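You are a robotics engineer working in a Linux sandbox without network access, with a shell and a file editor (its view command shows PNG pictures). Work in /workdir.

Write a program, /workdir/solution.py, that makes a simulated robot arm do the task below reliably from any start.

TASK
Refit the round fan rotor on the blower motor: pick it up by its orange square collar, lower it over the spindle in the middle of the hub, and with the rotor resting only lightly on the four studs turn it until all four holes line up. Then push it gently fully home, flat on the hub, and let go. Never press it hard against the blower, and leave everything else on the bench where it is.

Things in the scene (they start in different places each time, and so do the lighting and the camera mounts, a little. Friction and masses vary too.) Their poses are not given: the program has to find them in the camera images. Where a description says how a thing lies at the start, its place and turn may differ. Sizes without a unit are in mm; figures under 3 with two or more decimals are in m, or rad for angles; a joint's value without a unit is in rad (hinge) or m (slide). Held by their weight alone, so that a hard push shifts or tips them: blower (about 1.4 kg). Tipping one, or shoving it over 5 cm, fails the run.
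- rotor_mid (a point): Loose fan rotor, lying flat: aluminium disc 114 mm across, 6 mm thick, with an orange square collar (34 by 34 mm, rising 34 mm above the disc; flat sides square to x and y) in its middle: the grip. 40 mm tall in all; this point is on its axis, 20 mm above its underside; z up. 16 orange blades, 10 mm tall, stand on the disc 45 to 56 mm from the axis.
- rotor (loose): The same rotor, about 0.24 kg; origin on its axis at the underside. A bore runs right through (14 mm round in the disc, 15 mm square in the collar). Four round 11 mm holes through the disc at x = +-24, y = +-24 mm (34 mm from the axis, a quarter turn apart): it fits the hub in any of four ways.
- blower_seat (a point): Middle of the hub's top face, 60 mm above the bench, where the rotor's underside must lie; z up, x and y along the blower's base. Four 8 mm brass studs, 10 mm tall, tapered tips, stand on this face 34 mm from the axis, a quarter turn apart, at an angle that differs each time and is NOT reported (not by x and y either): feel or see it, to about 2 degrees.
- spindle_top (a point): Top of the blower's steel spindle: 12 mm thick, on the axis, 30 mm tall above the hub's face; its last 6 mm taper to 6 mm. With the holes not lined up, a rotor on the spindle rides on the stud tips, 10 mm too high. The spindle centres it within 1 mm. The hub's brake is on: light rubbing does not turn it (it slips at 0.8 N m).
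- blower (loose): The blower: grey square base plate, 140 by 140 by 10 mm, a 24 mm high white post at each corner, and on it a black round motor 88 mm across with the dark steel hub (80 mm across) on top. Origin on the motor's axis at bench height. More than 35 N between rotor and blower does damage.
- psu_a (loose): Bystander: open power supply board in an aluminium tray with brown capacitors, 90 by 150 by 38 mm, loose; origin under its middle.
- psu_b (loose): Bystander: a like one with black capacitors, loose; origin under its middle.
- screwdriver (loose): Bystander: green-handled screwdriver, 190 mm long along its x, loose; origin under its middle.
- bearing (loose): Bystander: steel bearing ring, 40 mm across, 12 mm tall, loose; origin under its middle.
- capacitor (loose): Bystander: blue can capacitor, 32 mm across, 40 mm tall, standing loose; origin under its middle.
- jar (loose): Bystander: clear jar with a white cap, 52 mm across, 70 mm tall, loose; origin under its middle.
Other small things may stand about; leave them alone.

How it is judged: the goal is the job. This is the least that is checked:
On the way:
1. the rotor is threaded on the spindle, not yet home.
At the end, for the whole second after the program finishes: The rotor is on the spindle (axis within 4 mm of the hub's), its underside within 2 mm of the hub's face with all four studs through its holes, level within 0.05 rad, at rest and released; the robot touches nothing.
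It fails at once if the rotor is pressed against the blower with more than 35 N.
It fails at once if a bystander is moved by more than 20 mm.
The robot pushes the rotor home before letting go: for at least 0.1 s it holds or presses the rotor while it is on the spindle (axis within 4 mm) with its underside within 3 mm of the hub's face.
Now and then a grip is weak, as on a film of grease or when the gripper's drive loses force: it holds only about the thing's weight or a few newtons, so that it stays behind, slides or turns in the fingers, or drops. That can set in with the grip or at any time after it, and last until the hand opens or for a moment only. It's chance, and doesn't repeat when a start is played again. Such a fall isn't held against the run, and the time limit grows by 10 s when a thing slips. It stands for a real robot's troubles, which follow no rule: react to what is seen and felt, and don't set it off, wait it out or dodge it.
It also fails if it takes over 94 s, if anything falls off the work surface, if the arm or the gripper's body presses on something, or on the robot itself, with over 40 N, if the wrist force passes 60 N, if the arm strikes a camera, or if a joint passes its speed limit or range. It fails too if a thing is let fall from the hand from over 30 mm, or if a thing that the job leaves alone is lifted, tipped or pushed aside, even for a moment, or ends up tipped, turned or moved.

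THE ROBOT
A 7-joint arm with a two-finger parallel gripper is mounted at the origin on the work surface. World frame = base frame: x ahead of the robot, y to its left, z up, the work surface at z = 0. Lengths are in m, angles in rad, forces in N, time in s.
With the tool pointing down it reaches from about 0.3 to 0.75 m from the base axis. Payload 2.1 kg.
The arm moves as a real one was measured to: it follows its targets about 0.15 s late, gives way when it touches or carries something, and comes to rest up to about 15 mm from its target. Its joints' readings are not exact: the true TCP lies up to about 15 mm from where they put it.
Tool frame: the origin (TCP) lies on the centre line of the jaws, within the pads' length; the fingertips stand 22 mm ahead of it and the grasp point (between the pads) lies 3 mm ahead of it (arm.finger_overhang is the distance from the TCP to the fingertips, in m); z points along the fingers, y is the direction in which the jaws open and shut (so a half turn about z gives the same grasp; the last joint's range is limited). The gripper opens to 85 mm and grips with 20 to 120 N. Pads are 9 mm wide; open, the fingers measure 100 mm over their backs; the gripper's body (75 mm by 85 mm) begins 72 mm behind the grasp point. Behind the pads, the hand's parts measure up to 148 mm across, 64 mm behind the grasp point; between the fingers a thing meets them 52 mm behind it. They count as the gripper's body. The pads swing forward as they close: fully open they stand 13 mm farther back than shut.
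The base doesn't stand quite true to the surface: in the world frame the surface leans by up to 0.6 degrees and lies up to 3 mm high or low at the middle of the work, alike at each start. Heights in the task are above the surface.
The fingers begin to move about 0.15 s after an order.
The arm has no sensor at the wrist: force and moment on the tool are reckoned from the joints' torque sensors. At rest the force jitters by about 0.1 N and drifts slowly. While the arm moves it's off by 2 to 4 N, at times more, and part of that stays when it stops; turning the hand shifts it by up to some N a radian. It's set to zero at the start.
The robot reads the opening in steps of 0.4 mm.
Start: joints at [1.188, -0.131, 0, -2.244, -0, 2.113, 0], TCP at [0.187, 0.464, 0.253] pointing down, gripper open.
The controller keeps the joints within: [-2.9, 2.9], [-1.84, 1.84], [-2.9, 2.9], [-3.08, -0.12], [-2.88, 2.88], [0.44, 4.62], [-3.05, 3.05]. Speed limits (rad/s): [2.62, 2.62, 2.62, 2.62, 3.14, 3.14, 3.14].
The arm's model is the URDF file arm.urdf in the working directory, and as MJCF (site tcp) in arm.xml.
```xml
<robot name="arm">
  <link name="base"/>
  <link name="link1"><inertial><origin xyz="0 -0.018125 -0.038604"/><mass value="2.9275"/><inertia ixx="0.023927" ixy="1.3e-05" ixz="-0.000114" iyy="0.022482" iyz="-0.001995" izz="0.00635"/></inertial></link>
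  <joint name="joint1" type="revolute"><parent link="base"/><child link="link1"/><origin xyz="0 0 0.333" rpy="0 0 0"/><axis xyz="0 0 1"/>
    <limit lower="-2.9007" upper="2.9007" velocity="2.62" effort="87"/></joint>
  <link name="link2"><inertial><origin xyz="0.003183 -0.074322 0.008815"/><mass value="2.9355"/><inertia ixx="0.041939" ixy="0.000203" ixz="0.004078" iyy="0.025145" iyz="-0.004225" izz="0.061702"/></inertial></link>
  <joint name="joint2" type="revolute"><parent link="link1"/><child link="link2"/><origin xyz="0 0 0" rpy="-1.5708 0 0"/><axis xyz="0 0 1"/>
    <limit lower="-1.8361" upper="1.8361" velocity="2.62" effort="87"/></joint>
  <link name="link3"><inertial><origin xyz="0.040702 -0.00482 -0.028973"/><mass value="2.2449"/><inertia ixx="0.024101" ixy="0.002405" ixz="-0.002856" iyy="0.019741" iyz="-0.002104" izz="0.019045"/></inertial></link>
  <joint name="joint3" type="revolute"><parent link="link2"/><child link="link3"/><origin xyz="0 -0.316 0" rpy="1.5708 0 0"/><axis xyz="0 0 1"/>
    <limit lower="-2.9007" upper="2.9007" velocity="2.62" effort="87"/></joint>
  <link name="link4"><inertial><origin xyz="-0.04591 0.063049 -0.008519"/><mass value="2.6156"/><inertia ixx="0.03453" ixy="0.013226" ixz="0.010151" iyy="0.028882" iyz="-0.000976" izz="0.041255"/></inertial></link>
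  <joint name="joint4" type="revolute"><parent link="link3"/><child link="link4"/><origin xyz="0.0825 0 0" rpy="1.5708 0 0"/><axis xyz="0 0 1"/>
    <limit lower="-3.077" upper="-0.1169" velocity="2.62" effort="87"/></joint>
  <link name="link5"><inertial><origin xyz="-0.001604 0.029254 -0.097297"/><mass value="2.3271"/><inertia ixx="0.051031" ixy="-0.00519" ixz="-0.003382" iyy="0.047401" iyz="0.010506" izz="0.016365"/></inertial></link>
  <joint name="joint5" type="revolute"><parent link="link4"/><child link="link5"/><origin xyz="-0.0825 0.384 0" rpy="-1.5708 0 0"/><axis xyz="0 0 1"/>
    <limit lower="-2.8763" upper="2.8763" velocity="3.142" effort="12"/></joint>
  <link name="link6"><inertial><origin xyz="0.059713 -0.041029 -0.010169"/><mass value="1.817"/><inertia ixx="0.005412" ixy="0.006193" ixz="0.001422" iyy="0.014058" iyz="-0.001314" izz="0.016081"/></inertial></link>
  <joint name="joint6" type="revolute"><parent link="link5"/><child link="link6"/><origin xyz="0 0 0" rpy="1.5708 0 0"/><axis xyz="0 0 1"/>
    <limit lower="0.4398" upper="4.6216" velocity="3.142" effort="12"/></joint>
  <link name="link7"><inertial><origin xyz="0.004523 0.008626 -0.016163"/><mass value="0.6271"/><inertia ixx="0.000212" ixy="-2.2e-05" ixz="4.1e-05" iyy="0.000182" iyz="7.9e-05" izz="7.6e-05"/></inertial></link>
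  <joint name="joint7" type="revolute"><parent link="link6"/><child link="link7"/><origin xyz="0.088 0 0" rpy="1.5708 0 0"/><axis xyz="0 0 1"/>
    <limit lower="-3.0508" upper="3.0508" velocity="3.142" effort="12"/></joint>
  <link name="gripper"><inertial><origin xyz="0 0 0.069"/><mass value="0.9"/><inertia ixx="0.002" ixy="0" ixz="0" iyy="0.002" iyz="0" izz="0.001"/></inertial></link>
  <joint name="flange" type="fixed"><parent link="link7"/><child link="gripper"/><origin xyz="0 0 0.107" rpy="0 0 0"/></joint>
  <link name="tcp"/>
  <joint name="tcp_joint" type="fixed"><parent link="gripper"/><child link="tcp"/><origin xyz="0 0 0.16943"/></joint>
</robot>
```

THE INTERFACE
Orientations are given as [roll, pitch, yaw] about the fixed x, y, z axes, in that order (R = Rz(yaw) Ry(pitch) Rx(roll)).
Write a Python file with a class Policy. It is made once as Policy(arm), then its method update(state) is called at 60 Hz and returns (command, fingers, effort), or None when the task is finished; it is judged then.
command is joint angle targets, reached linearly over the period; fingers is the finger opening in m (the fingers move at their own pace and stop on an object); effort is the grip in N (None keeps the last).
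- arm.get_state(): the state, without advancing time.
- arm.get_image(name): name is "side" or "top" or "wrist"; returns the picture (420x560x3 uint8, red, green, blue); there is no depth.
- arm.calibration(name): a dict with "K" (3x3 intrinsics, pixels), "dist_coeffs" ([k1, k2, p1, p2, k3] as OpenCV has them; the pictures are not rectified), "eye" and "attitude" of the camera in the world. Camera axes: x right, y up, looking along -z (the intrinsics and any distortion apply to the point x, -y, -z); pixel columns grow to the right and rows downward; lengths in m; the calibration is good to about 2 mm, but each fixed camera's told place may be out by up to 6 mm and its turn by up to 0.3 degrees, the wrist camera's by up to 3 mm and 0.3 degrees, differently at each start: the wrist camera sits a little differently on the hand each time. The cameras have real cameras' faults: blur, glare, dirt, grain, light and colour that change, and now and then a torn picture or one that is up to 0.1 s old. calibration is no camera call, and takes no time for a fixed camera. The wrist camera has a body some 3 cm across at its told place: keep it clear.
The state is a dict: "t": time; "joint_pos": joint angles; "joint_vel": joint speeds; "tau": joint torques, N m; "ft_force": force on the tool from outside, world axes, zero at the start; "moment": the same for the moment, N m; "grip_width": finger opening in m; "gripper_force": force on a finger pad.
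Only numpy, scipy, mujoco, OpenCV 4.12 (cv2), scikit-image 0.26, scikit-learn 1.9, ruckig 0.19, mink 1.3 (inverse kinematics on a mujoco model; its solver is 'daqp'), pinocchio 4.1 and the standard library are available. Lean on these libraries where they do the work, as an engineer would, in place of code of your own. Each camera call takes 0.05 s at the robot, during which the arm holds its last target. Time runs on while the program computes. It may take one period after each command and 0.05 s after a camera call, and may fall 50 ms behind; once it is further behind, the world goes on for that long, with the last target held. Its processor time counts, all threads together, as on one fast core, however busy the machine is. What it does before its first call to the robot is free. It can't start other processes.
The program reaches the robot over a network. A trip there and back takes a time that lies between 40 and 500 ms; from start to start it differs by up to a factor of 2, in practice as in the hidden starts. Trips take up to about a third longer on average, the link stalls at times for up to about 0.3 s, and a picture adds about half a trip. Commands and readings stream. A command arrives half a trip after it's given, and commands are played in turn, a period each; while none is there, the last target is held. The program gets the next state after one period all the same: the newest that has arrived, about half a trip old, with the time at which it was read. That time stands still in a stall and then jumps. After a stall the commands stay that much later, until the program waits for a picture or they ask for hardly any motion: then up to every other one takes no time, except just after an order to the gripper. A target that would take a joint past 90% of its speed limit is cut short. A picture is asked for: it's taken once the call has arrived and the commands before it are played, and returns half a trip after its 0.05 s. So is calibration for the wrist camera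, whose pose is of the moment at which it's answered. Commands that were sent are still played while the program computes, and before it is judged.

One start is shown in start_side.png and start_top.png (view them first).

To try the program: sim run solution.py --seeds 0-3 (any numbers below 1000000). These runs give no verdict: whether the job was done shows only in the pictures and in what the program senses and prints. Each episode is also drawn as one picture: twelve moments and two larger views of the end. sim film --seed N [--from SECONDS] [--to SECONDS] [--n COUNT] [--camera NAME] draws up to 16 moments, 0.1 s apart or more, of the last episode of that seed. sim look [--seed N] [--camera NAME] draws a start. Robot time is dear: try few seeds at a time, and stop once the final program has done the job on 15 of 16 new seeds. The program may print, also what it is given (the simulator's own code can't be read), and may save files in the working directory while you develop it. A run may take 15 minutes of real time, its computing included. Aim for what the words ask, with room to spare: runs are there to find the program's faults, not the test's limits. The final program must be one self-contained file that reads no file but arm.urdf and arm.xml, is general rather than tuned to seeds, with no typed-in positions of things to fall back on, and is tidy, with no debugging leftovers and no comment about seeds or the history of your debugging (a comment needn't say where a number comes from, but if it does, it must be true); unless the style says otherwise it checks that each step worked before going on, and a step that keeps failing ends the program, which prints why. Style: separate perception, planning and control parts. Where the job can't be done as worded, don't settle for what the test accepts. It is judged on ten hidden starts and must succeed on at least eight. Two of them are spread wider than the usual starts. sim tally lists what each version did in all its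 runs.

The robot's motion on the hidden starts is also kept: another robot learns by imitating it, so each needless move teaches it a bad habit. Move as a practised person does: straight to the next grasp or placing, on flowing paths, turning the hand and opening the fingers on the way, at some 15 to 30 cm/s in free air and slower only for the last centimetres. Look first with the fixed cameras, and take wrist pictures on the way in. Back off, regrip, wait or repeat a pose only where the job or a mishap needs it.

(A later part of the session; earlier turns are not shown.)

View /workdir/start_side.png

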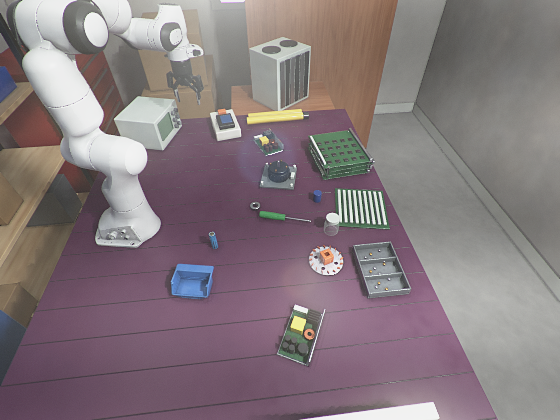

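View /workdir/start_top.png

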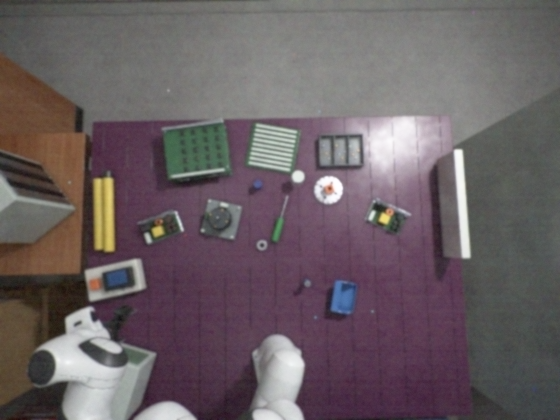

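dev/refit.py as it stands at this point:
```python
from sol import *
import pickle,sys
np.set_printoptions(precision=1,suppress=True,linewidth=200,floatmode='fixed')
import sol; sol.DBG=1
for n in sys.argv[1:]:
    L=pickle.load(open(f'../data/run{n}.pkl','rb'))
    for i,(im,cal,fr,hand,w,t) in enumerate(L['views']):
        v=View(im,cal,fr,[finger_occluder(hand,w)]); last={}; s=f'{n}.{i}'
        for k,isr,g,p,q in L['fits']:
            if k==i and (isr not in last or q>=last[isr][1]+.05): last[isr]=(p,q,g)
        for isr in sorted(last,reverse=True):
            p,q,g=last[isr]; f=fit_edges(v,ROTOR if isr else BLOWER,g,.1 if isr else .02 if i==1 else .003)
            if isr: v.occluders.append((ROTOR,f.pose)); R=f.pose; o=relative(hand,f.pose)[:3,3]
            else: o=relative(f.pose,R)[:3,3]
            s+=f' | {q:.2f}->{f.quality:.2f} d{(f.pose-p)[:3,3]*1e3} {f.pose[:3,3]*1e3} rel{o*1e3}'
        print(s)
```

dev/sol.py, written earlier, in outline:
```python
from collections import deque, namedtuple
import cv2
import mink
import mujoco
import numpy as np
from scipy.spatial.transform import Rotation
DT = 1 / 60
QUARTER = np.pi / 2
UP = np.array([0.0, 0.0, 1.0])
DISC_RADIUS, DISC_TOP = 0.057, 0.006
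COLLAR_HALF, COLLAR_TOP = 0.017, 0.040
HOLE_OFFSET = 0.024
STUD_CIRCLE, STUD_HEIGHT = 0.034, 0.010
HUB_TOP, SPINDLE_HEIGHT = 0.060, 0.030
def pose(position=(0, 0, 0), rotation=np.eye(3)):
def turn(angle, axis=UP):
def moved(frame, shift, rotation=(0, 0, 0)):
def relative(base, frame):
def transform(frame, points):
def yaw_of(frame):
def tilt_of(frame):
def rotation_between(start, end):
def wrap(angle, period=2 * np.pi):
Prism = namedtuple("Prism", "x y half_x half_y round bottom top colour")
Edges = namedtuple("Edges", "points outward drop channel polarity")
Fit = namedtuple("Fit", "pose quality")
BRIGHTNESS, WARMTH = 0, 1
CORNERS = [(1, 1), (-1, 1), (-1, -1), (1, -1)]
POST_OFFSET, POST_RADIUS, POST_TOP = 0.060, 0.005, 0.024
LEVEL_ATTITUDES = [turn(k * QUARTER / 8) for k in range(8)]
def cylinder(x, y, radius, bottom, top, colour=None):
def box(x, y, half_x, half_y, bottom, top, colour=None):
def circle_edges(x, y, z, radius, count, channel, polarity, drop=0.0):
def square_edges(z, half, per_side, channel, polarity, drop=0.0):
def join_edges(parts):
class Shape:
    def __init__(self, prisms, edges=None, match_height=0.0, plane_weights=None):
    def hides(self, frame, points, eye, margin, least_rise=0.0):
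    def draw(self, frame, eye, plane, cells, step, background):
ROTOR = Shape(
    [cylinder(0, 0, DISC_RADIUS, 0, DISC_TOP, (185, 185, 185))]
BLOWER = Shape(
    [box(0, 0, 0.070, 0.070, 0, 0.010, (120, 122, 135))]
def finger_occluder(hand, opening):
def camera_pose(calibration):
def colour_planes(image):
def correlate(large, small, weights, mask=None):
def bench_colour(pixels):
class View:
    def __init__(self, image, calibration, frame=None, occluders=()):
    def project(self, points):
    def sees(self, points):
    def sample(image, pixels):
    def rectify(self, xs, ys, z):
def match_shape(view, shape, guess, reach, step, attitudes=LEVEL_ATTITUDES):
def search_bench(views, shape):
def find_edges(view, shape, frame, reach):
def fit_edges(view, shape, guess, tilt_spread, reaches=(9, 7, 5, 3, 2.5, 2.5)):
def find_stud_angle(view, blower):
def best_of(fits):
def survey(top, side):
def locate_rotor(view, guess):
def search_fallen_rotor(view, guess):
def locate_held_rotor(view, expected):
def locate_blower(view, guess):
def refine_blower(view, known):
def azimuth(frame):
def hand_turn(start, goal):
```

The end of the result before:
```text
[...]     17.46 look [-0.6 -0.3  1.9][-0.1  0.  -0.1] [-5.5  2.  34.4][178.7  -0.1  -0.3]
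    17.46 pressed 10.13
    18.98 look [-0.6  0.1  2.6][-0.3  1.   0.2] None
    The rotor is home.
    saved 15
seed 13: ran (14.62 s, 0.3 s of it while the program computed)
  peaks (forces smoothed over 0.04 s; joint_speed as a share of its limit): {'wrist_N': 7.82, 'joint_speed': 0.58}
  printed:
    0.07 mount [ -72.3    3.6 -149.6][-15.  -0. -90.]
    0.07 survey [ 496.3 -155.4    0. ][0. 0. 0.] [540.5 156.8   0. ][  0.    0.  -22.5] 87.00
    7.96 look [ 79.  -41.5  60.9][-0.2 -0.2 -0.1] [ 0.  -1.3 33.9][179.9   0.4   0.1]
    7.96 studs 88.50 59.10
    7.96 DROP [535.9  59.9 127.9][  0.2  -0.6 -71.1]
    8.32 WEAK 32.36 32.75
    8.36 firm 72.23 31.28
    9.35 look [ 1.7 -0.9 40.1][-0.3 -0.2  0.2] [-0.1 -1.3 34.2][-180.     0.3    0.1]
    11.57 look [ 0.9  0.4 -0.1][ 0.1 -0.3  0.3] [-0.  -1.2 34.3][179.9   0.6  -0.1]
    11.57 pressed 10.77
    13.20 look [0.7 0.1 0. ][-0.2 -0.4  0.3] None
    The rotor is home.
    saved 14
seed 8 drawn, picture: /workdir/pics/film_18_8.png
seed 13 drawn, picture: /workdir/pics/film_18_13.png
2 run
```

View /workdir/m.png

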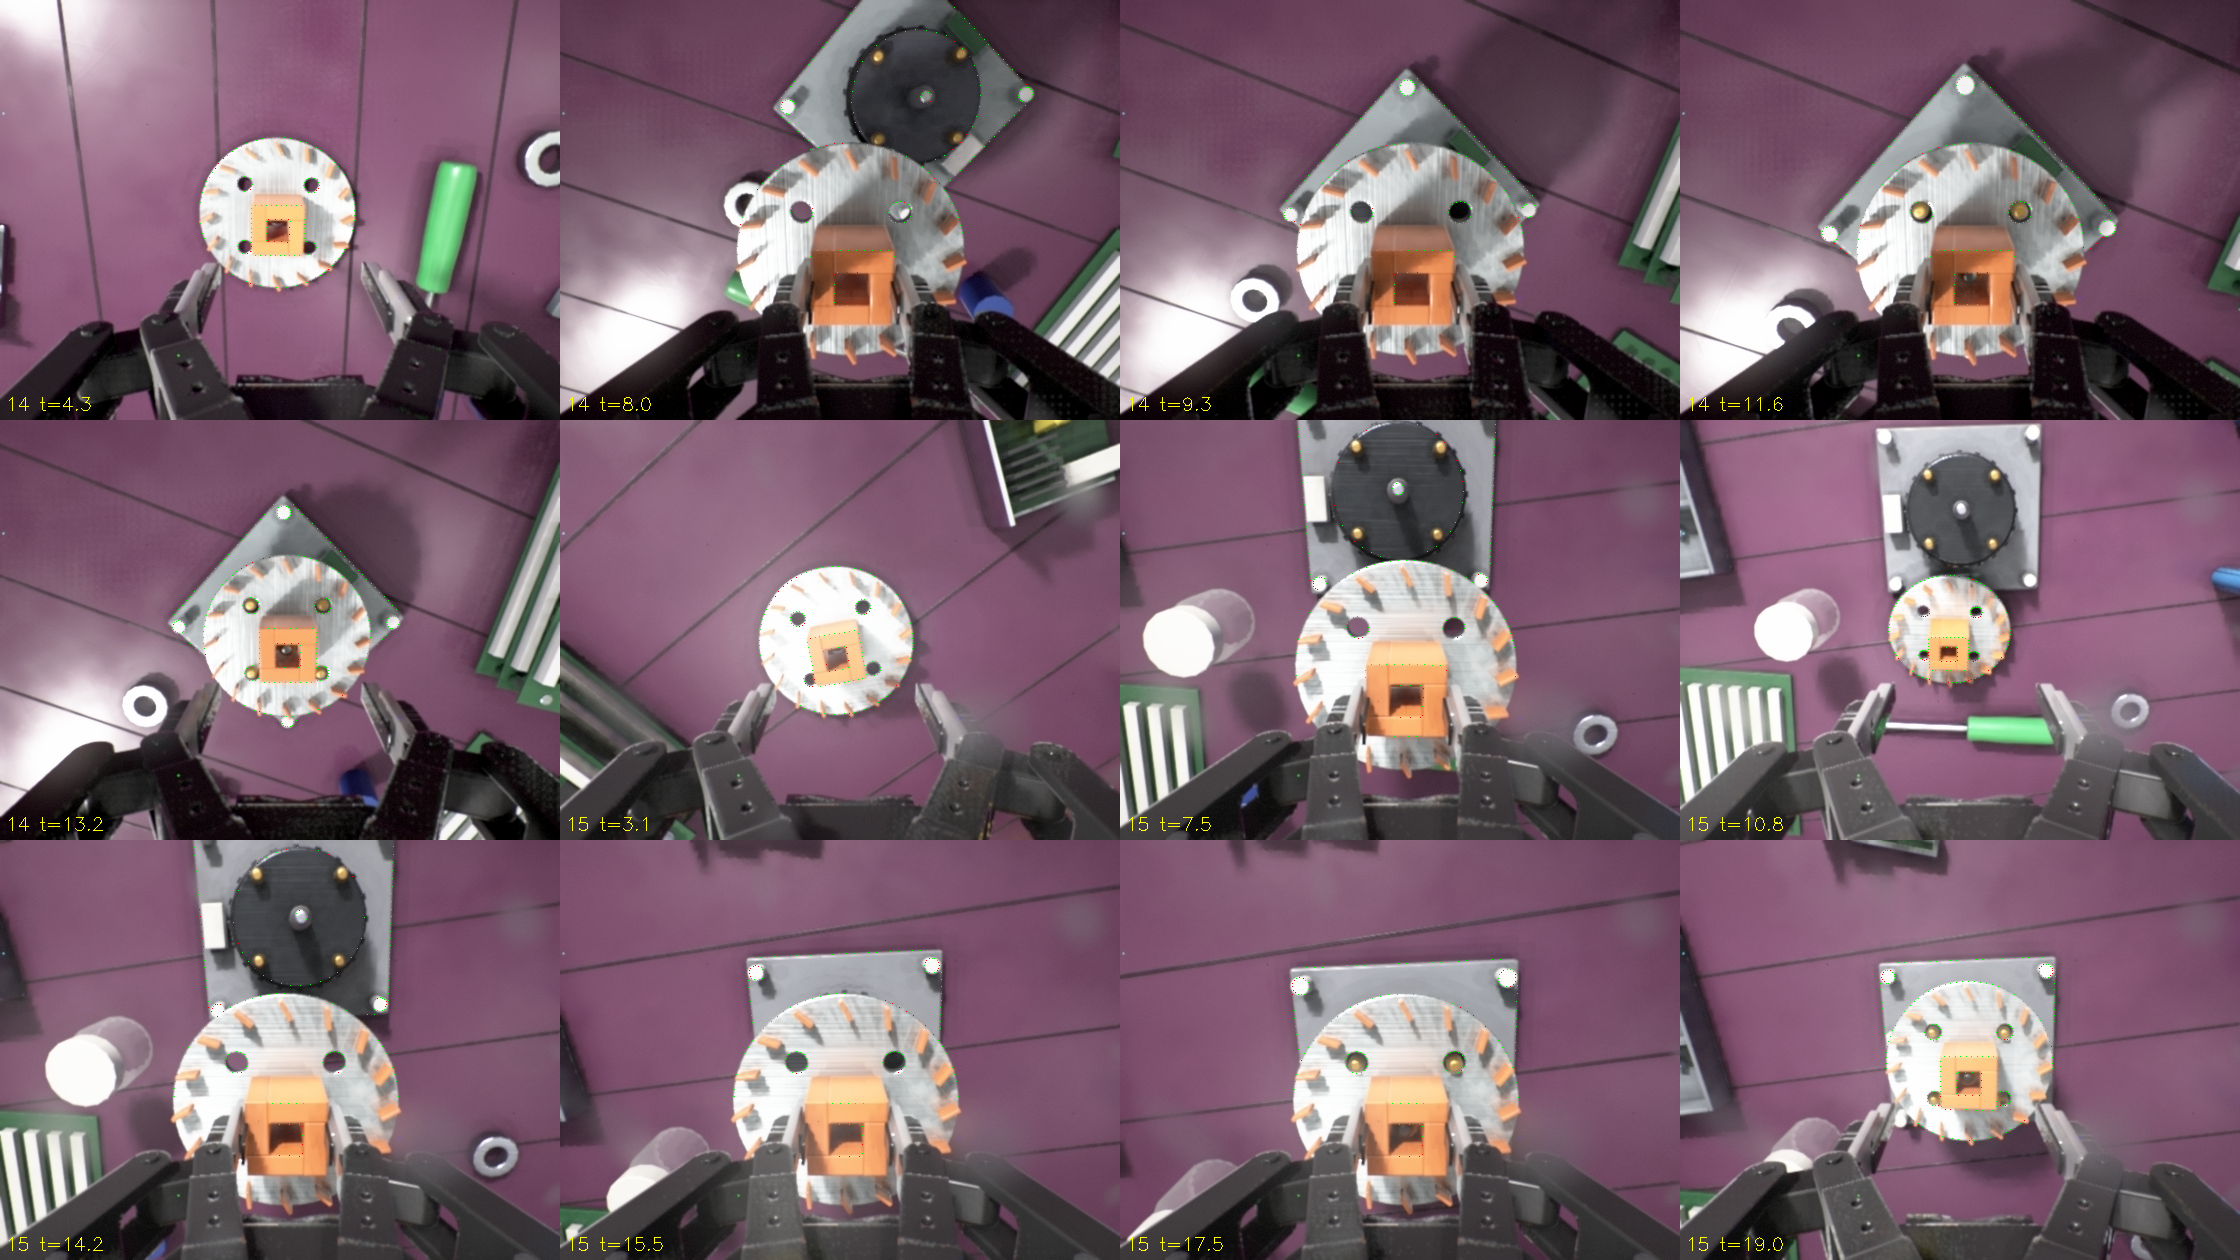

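```bash
cd /workdir/dev; python3 refit.py 15 | cut -c1-220; cat > zoom.py <<'E'
from sol import *
import pickle,sys
T=[]
for a in sys.argv[1:]:
    n,i=map(int,a.split('.')); L=pickle.load(open(f'../data/run{n}.pkl','rb'))
    im,cal,fr,hand,w,t=L['views'][i]; v=View(im,cal,fr,[finger_occluder(hand,w)]); o=cv2.resize(im,None,fx=3,fy=3,interpolation=cv2.INTER_CUBIC)
    for isr,sh in ((True,ROTOR),(False,BLOWER)):
        g=[f[2] for f in L['fits'] if f[0]==i and f[1]==isr][0]; f=fit_edges(v,sh,g,.05 if isr else .01); r=find_edges(v,sh,f.pose,2.5); v.occluders.append((sh,f.pose)); print(a,f.quality,f.pose[:3,3],Rotation.from_matrix(f.pose[:3,:3]).as_euler('xyz',degrees=True))
        for p,oo in zip(v.project(r[0]),r[2]): cv2.circle(o,tuple(int(x) for x in np.rint(p*3+1)),1,(0,255,0) if abs(oo)<1 else (255,0,0) if oo>0 else (0,0,255),-1)
    T.append(o[:900,450:1300])
cv2.imwrite('../m.png',np.vstack([np.hstack(T[:2]),np.hstack(T[2:])])[...,::-1])
E
python3 zoom.py 15.3 15.4 15.5 15.6
```

View /workdir/m.png

```text
15.0 | 0.86->0.86 d[-0.0 -0.0  0.1] [550.4 375.0   8.7] rel[ 10.3   7.0 124.9]
15.1 | 0.90->0.90 d[0.0 0.0 0.0] [ 530.3 -125.3  122.2] rel[-0.7  1.1 40.0] | 0.73->0.73 d[0.0 0.0 0.0] [ 522.5 -219.2    6.6] rel[ -1.8  92.8 116.7]
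15.2 | 0.81->0.81 d[-0.0 -0.1  0.2] [ 547.4 -114.4   19.5] rel[ 22.0  14.3 199.4]
15.3 | 0.91->0.91 d[0.0 0.0 0.0] [ 544.5 -122.8  125.1] rel[ 5.3  1.1 34.9] | 0.71->0.71 d[ 0.0 -0.1  0.1] [ 523.4 -216.5    6.5] rel[ 12.1  93.9 119.7]
15.4 | 0.82->0.82 d[0.0 0.0 0.0] [ 521.9 -214.2  109.6] rel[ 5.4  1.1 34.7] | 0.83->0.83 d[0.0 0.0 0.0] [ 521.8 -219.4    6.3] rel[  0.3   4.1 103.4]
15.5 | 0.87->0.87 d[0.0 0.0 0.0] [ 521.8 -218.3   68.1] rel[ 5.5  1.2 34.5] | 0.80->0.80 d[0.0 0.0 0.0] [ 521.9 -218.4    6.2] rel[ 0.3 -0.6 61.9]
15.6 | 0.88->0.88 d[0.0 0.0 0.0] [ 521.1 -219.9   68.3] rel[  5.0  -2.1 104.3] | 0.84->0.84 d[0.0 0.0 0.0] [ 521.6 -220.0    5.7] rel[-0.1 -0.6 62.6]
15.3 0.8777777777777778 [ 0.54452603 -0.12286552  0.12535922] [ 0.60119239  0.10330749 82.2882009 ]
15.3 0.7226890756302521 [ 0.52342049 -0.21637427  0.00641645] [-0.61679704 -0.38183531 -5.90819488]
15.4 0.8222222222222222 [ 0.52190127 -0.21420029  0.10956733] [-0.38179289  0.4751208  81.98315741]
15.4 0.8133333333333334 [ 0.5217757  -0.21942132  0.00624789] [-0.67315258 -0.32630491 -6.07285268]
15.5 0.8666666666666667 [ 0.52180377 -0.21835502  0.06807738] [-0.58231265  0.65274446 81.87001987]
15.5 0.7837837837837838 [ 0.52188611 -0.21847897  0.00607102] [-0.74617771 -0.34873841 -6.00757529]
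15.6 0.8791208791208791 [ 0.52109783 -0.21985355  0.0682547 ] [-0.72307026  1.57412332 81.9973852 ]
15.6 0.8181818181818182 [ 0.52159944 -0.22003881  0.00567171] [-0.64723179 -0.35483942 -6.19047618]
```

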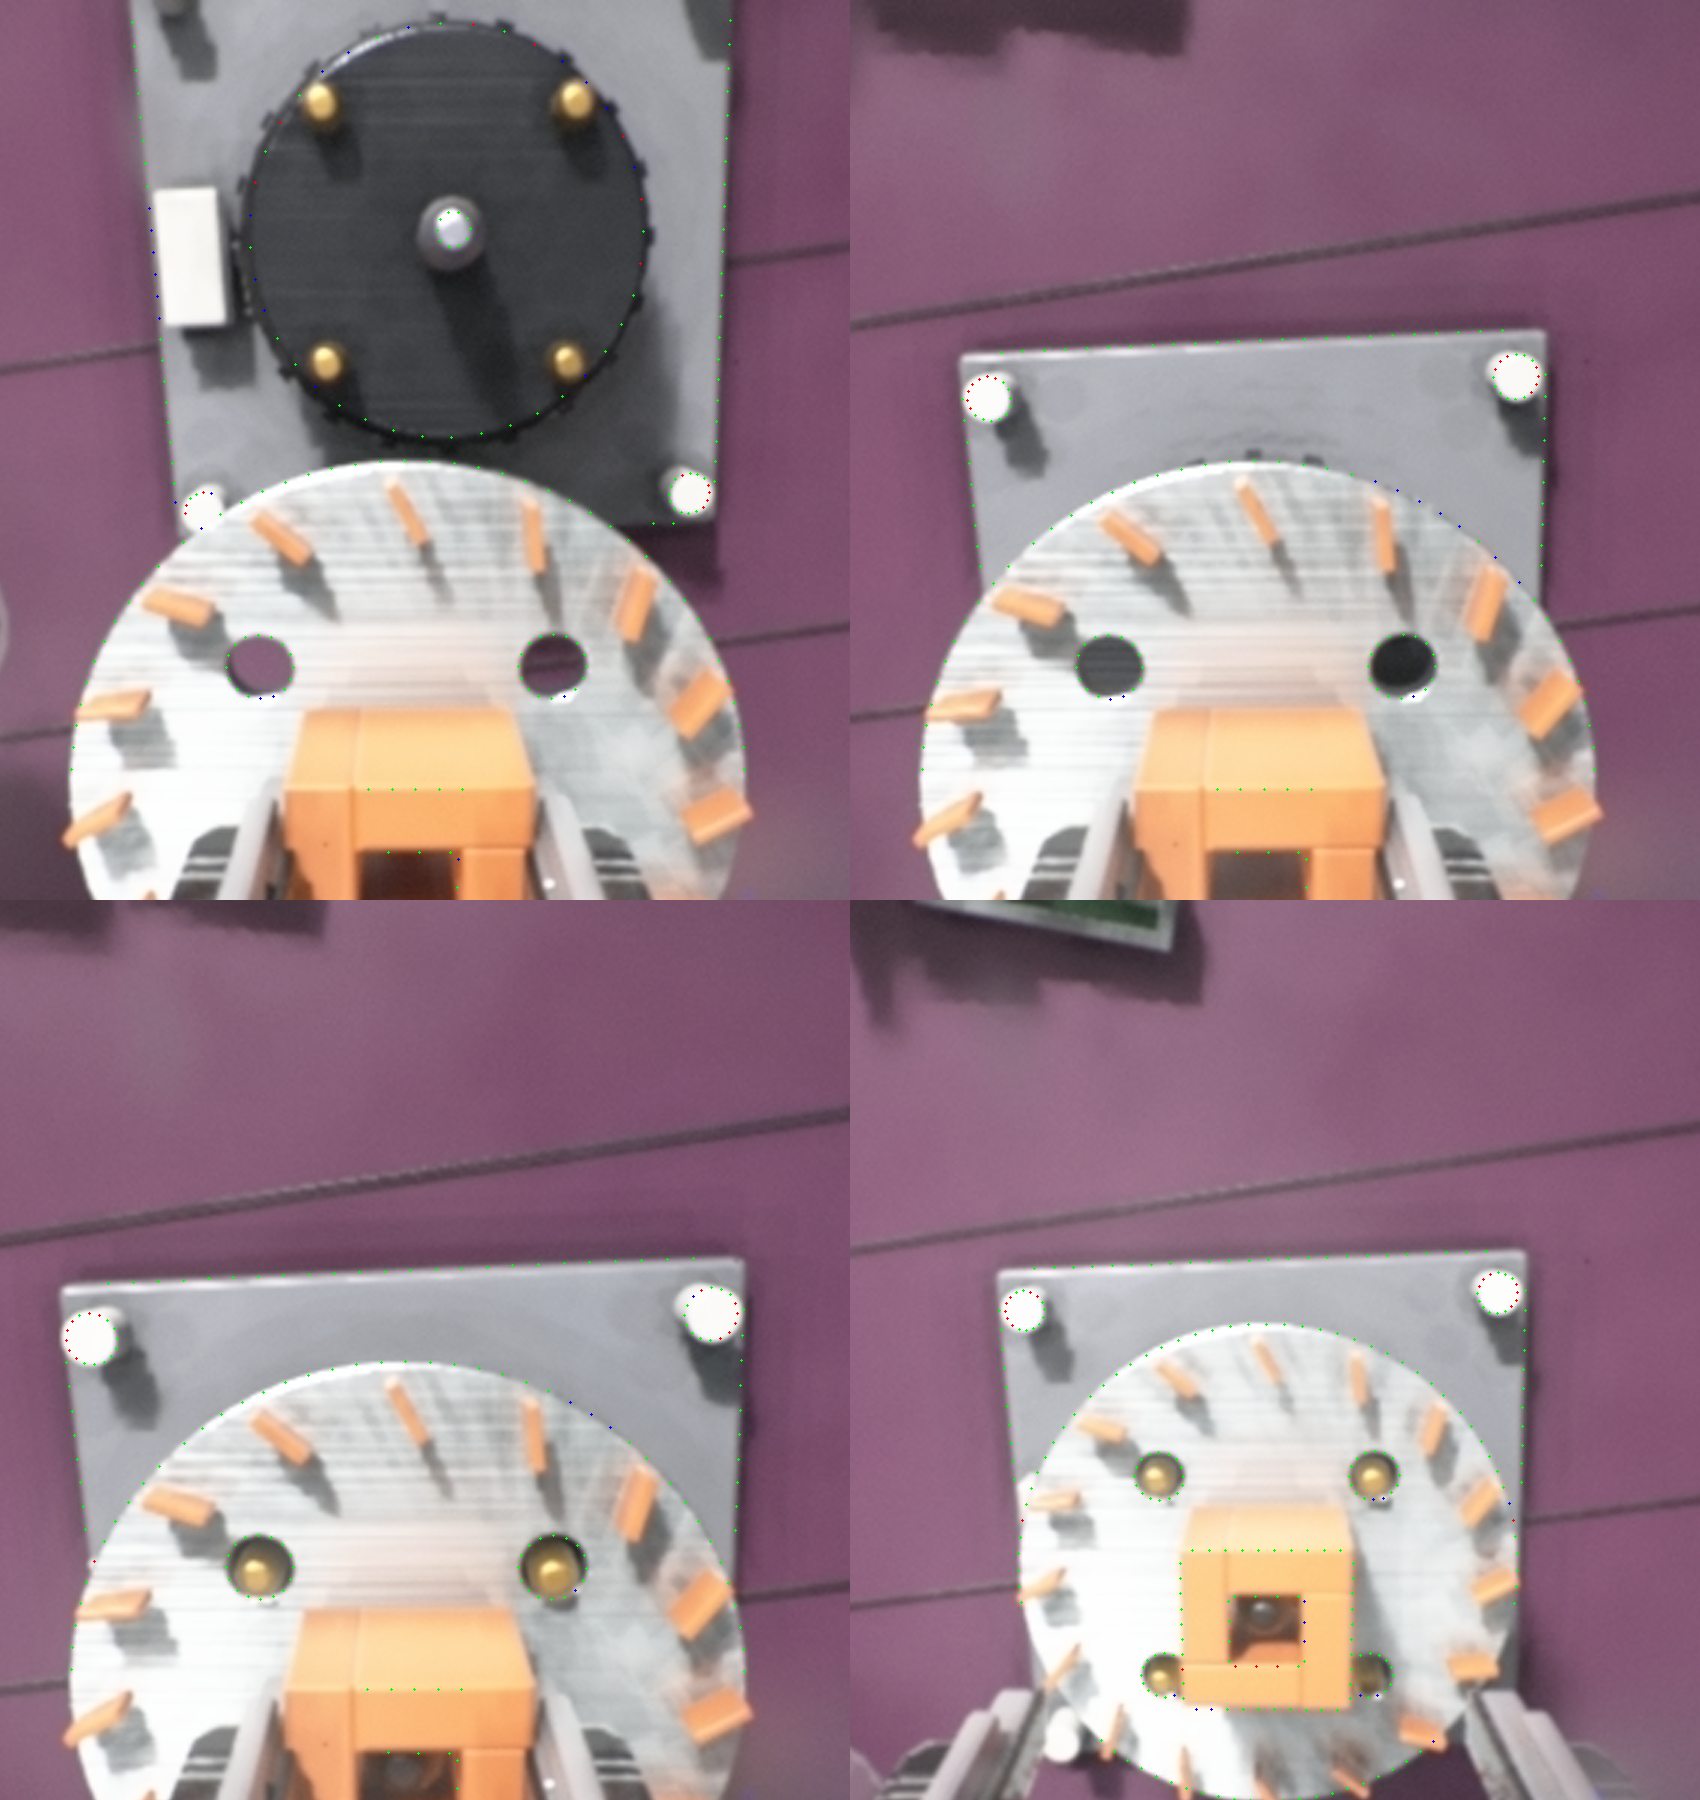

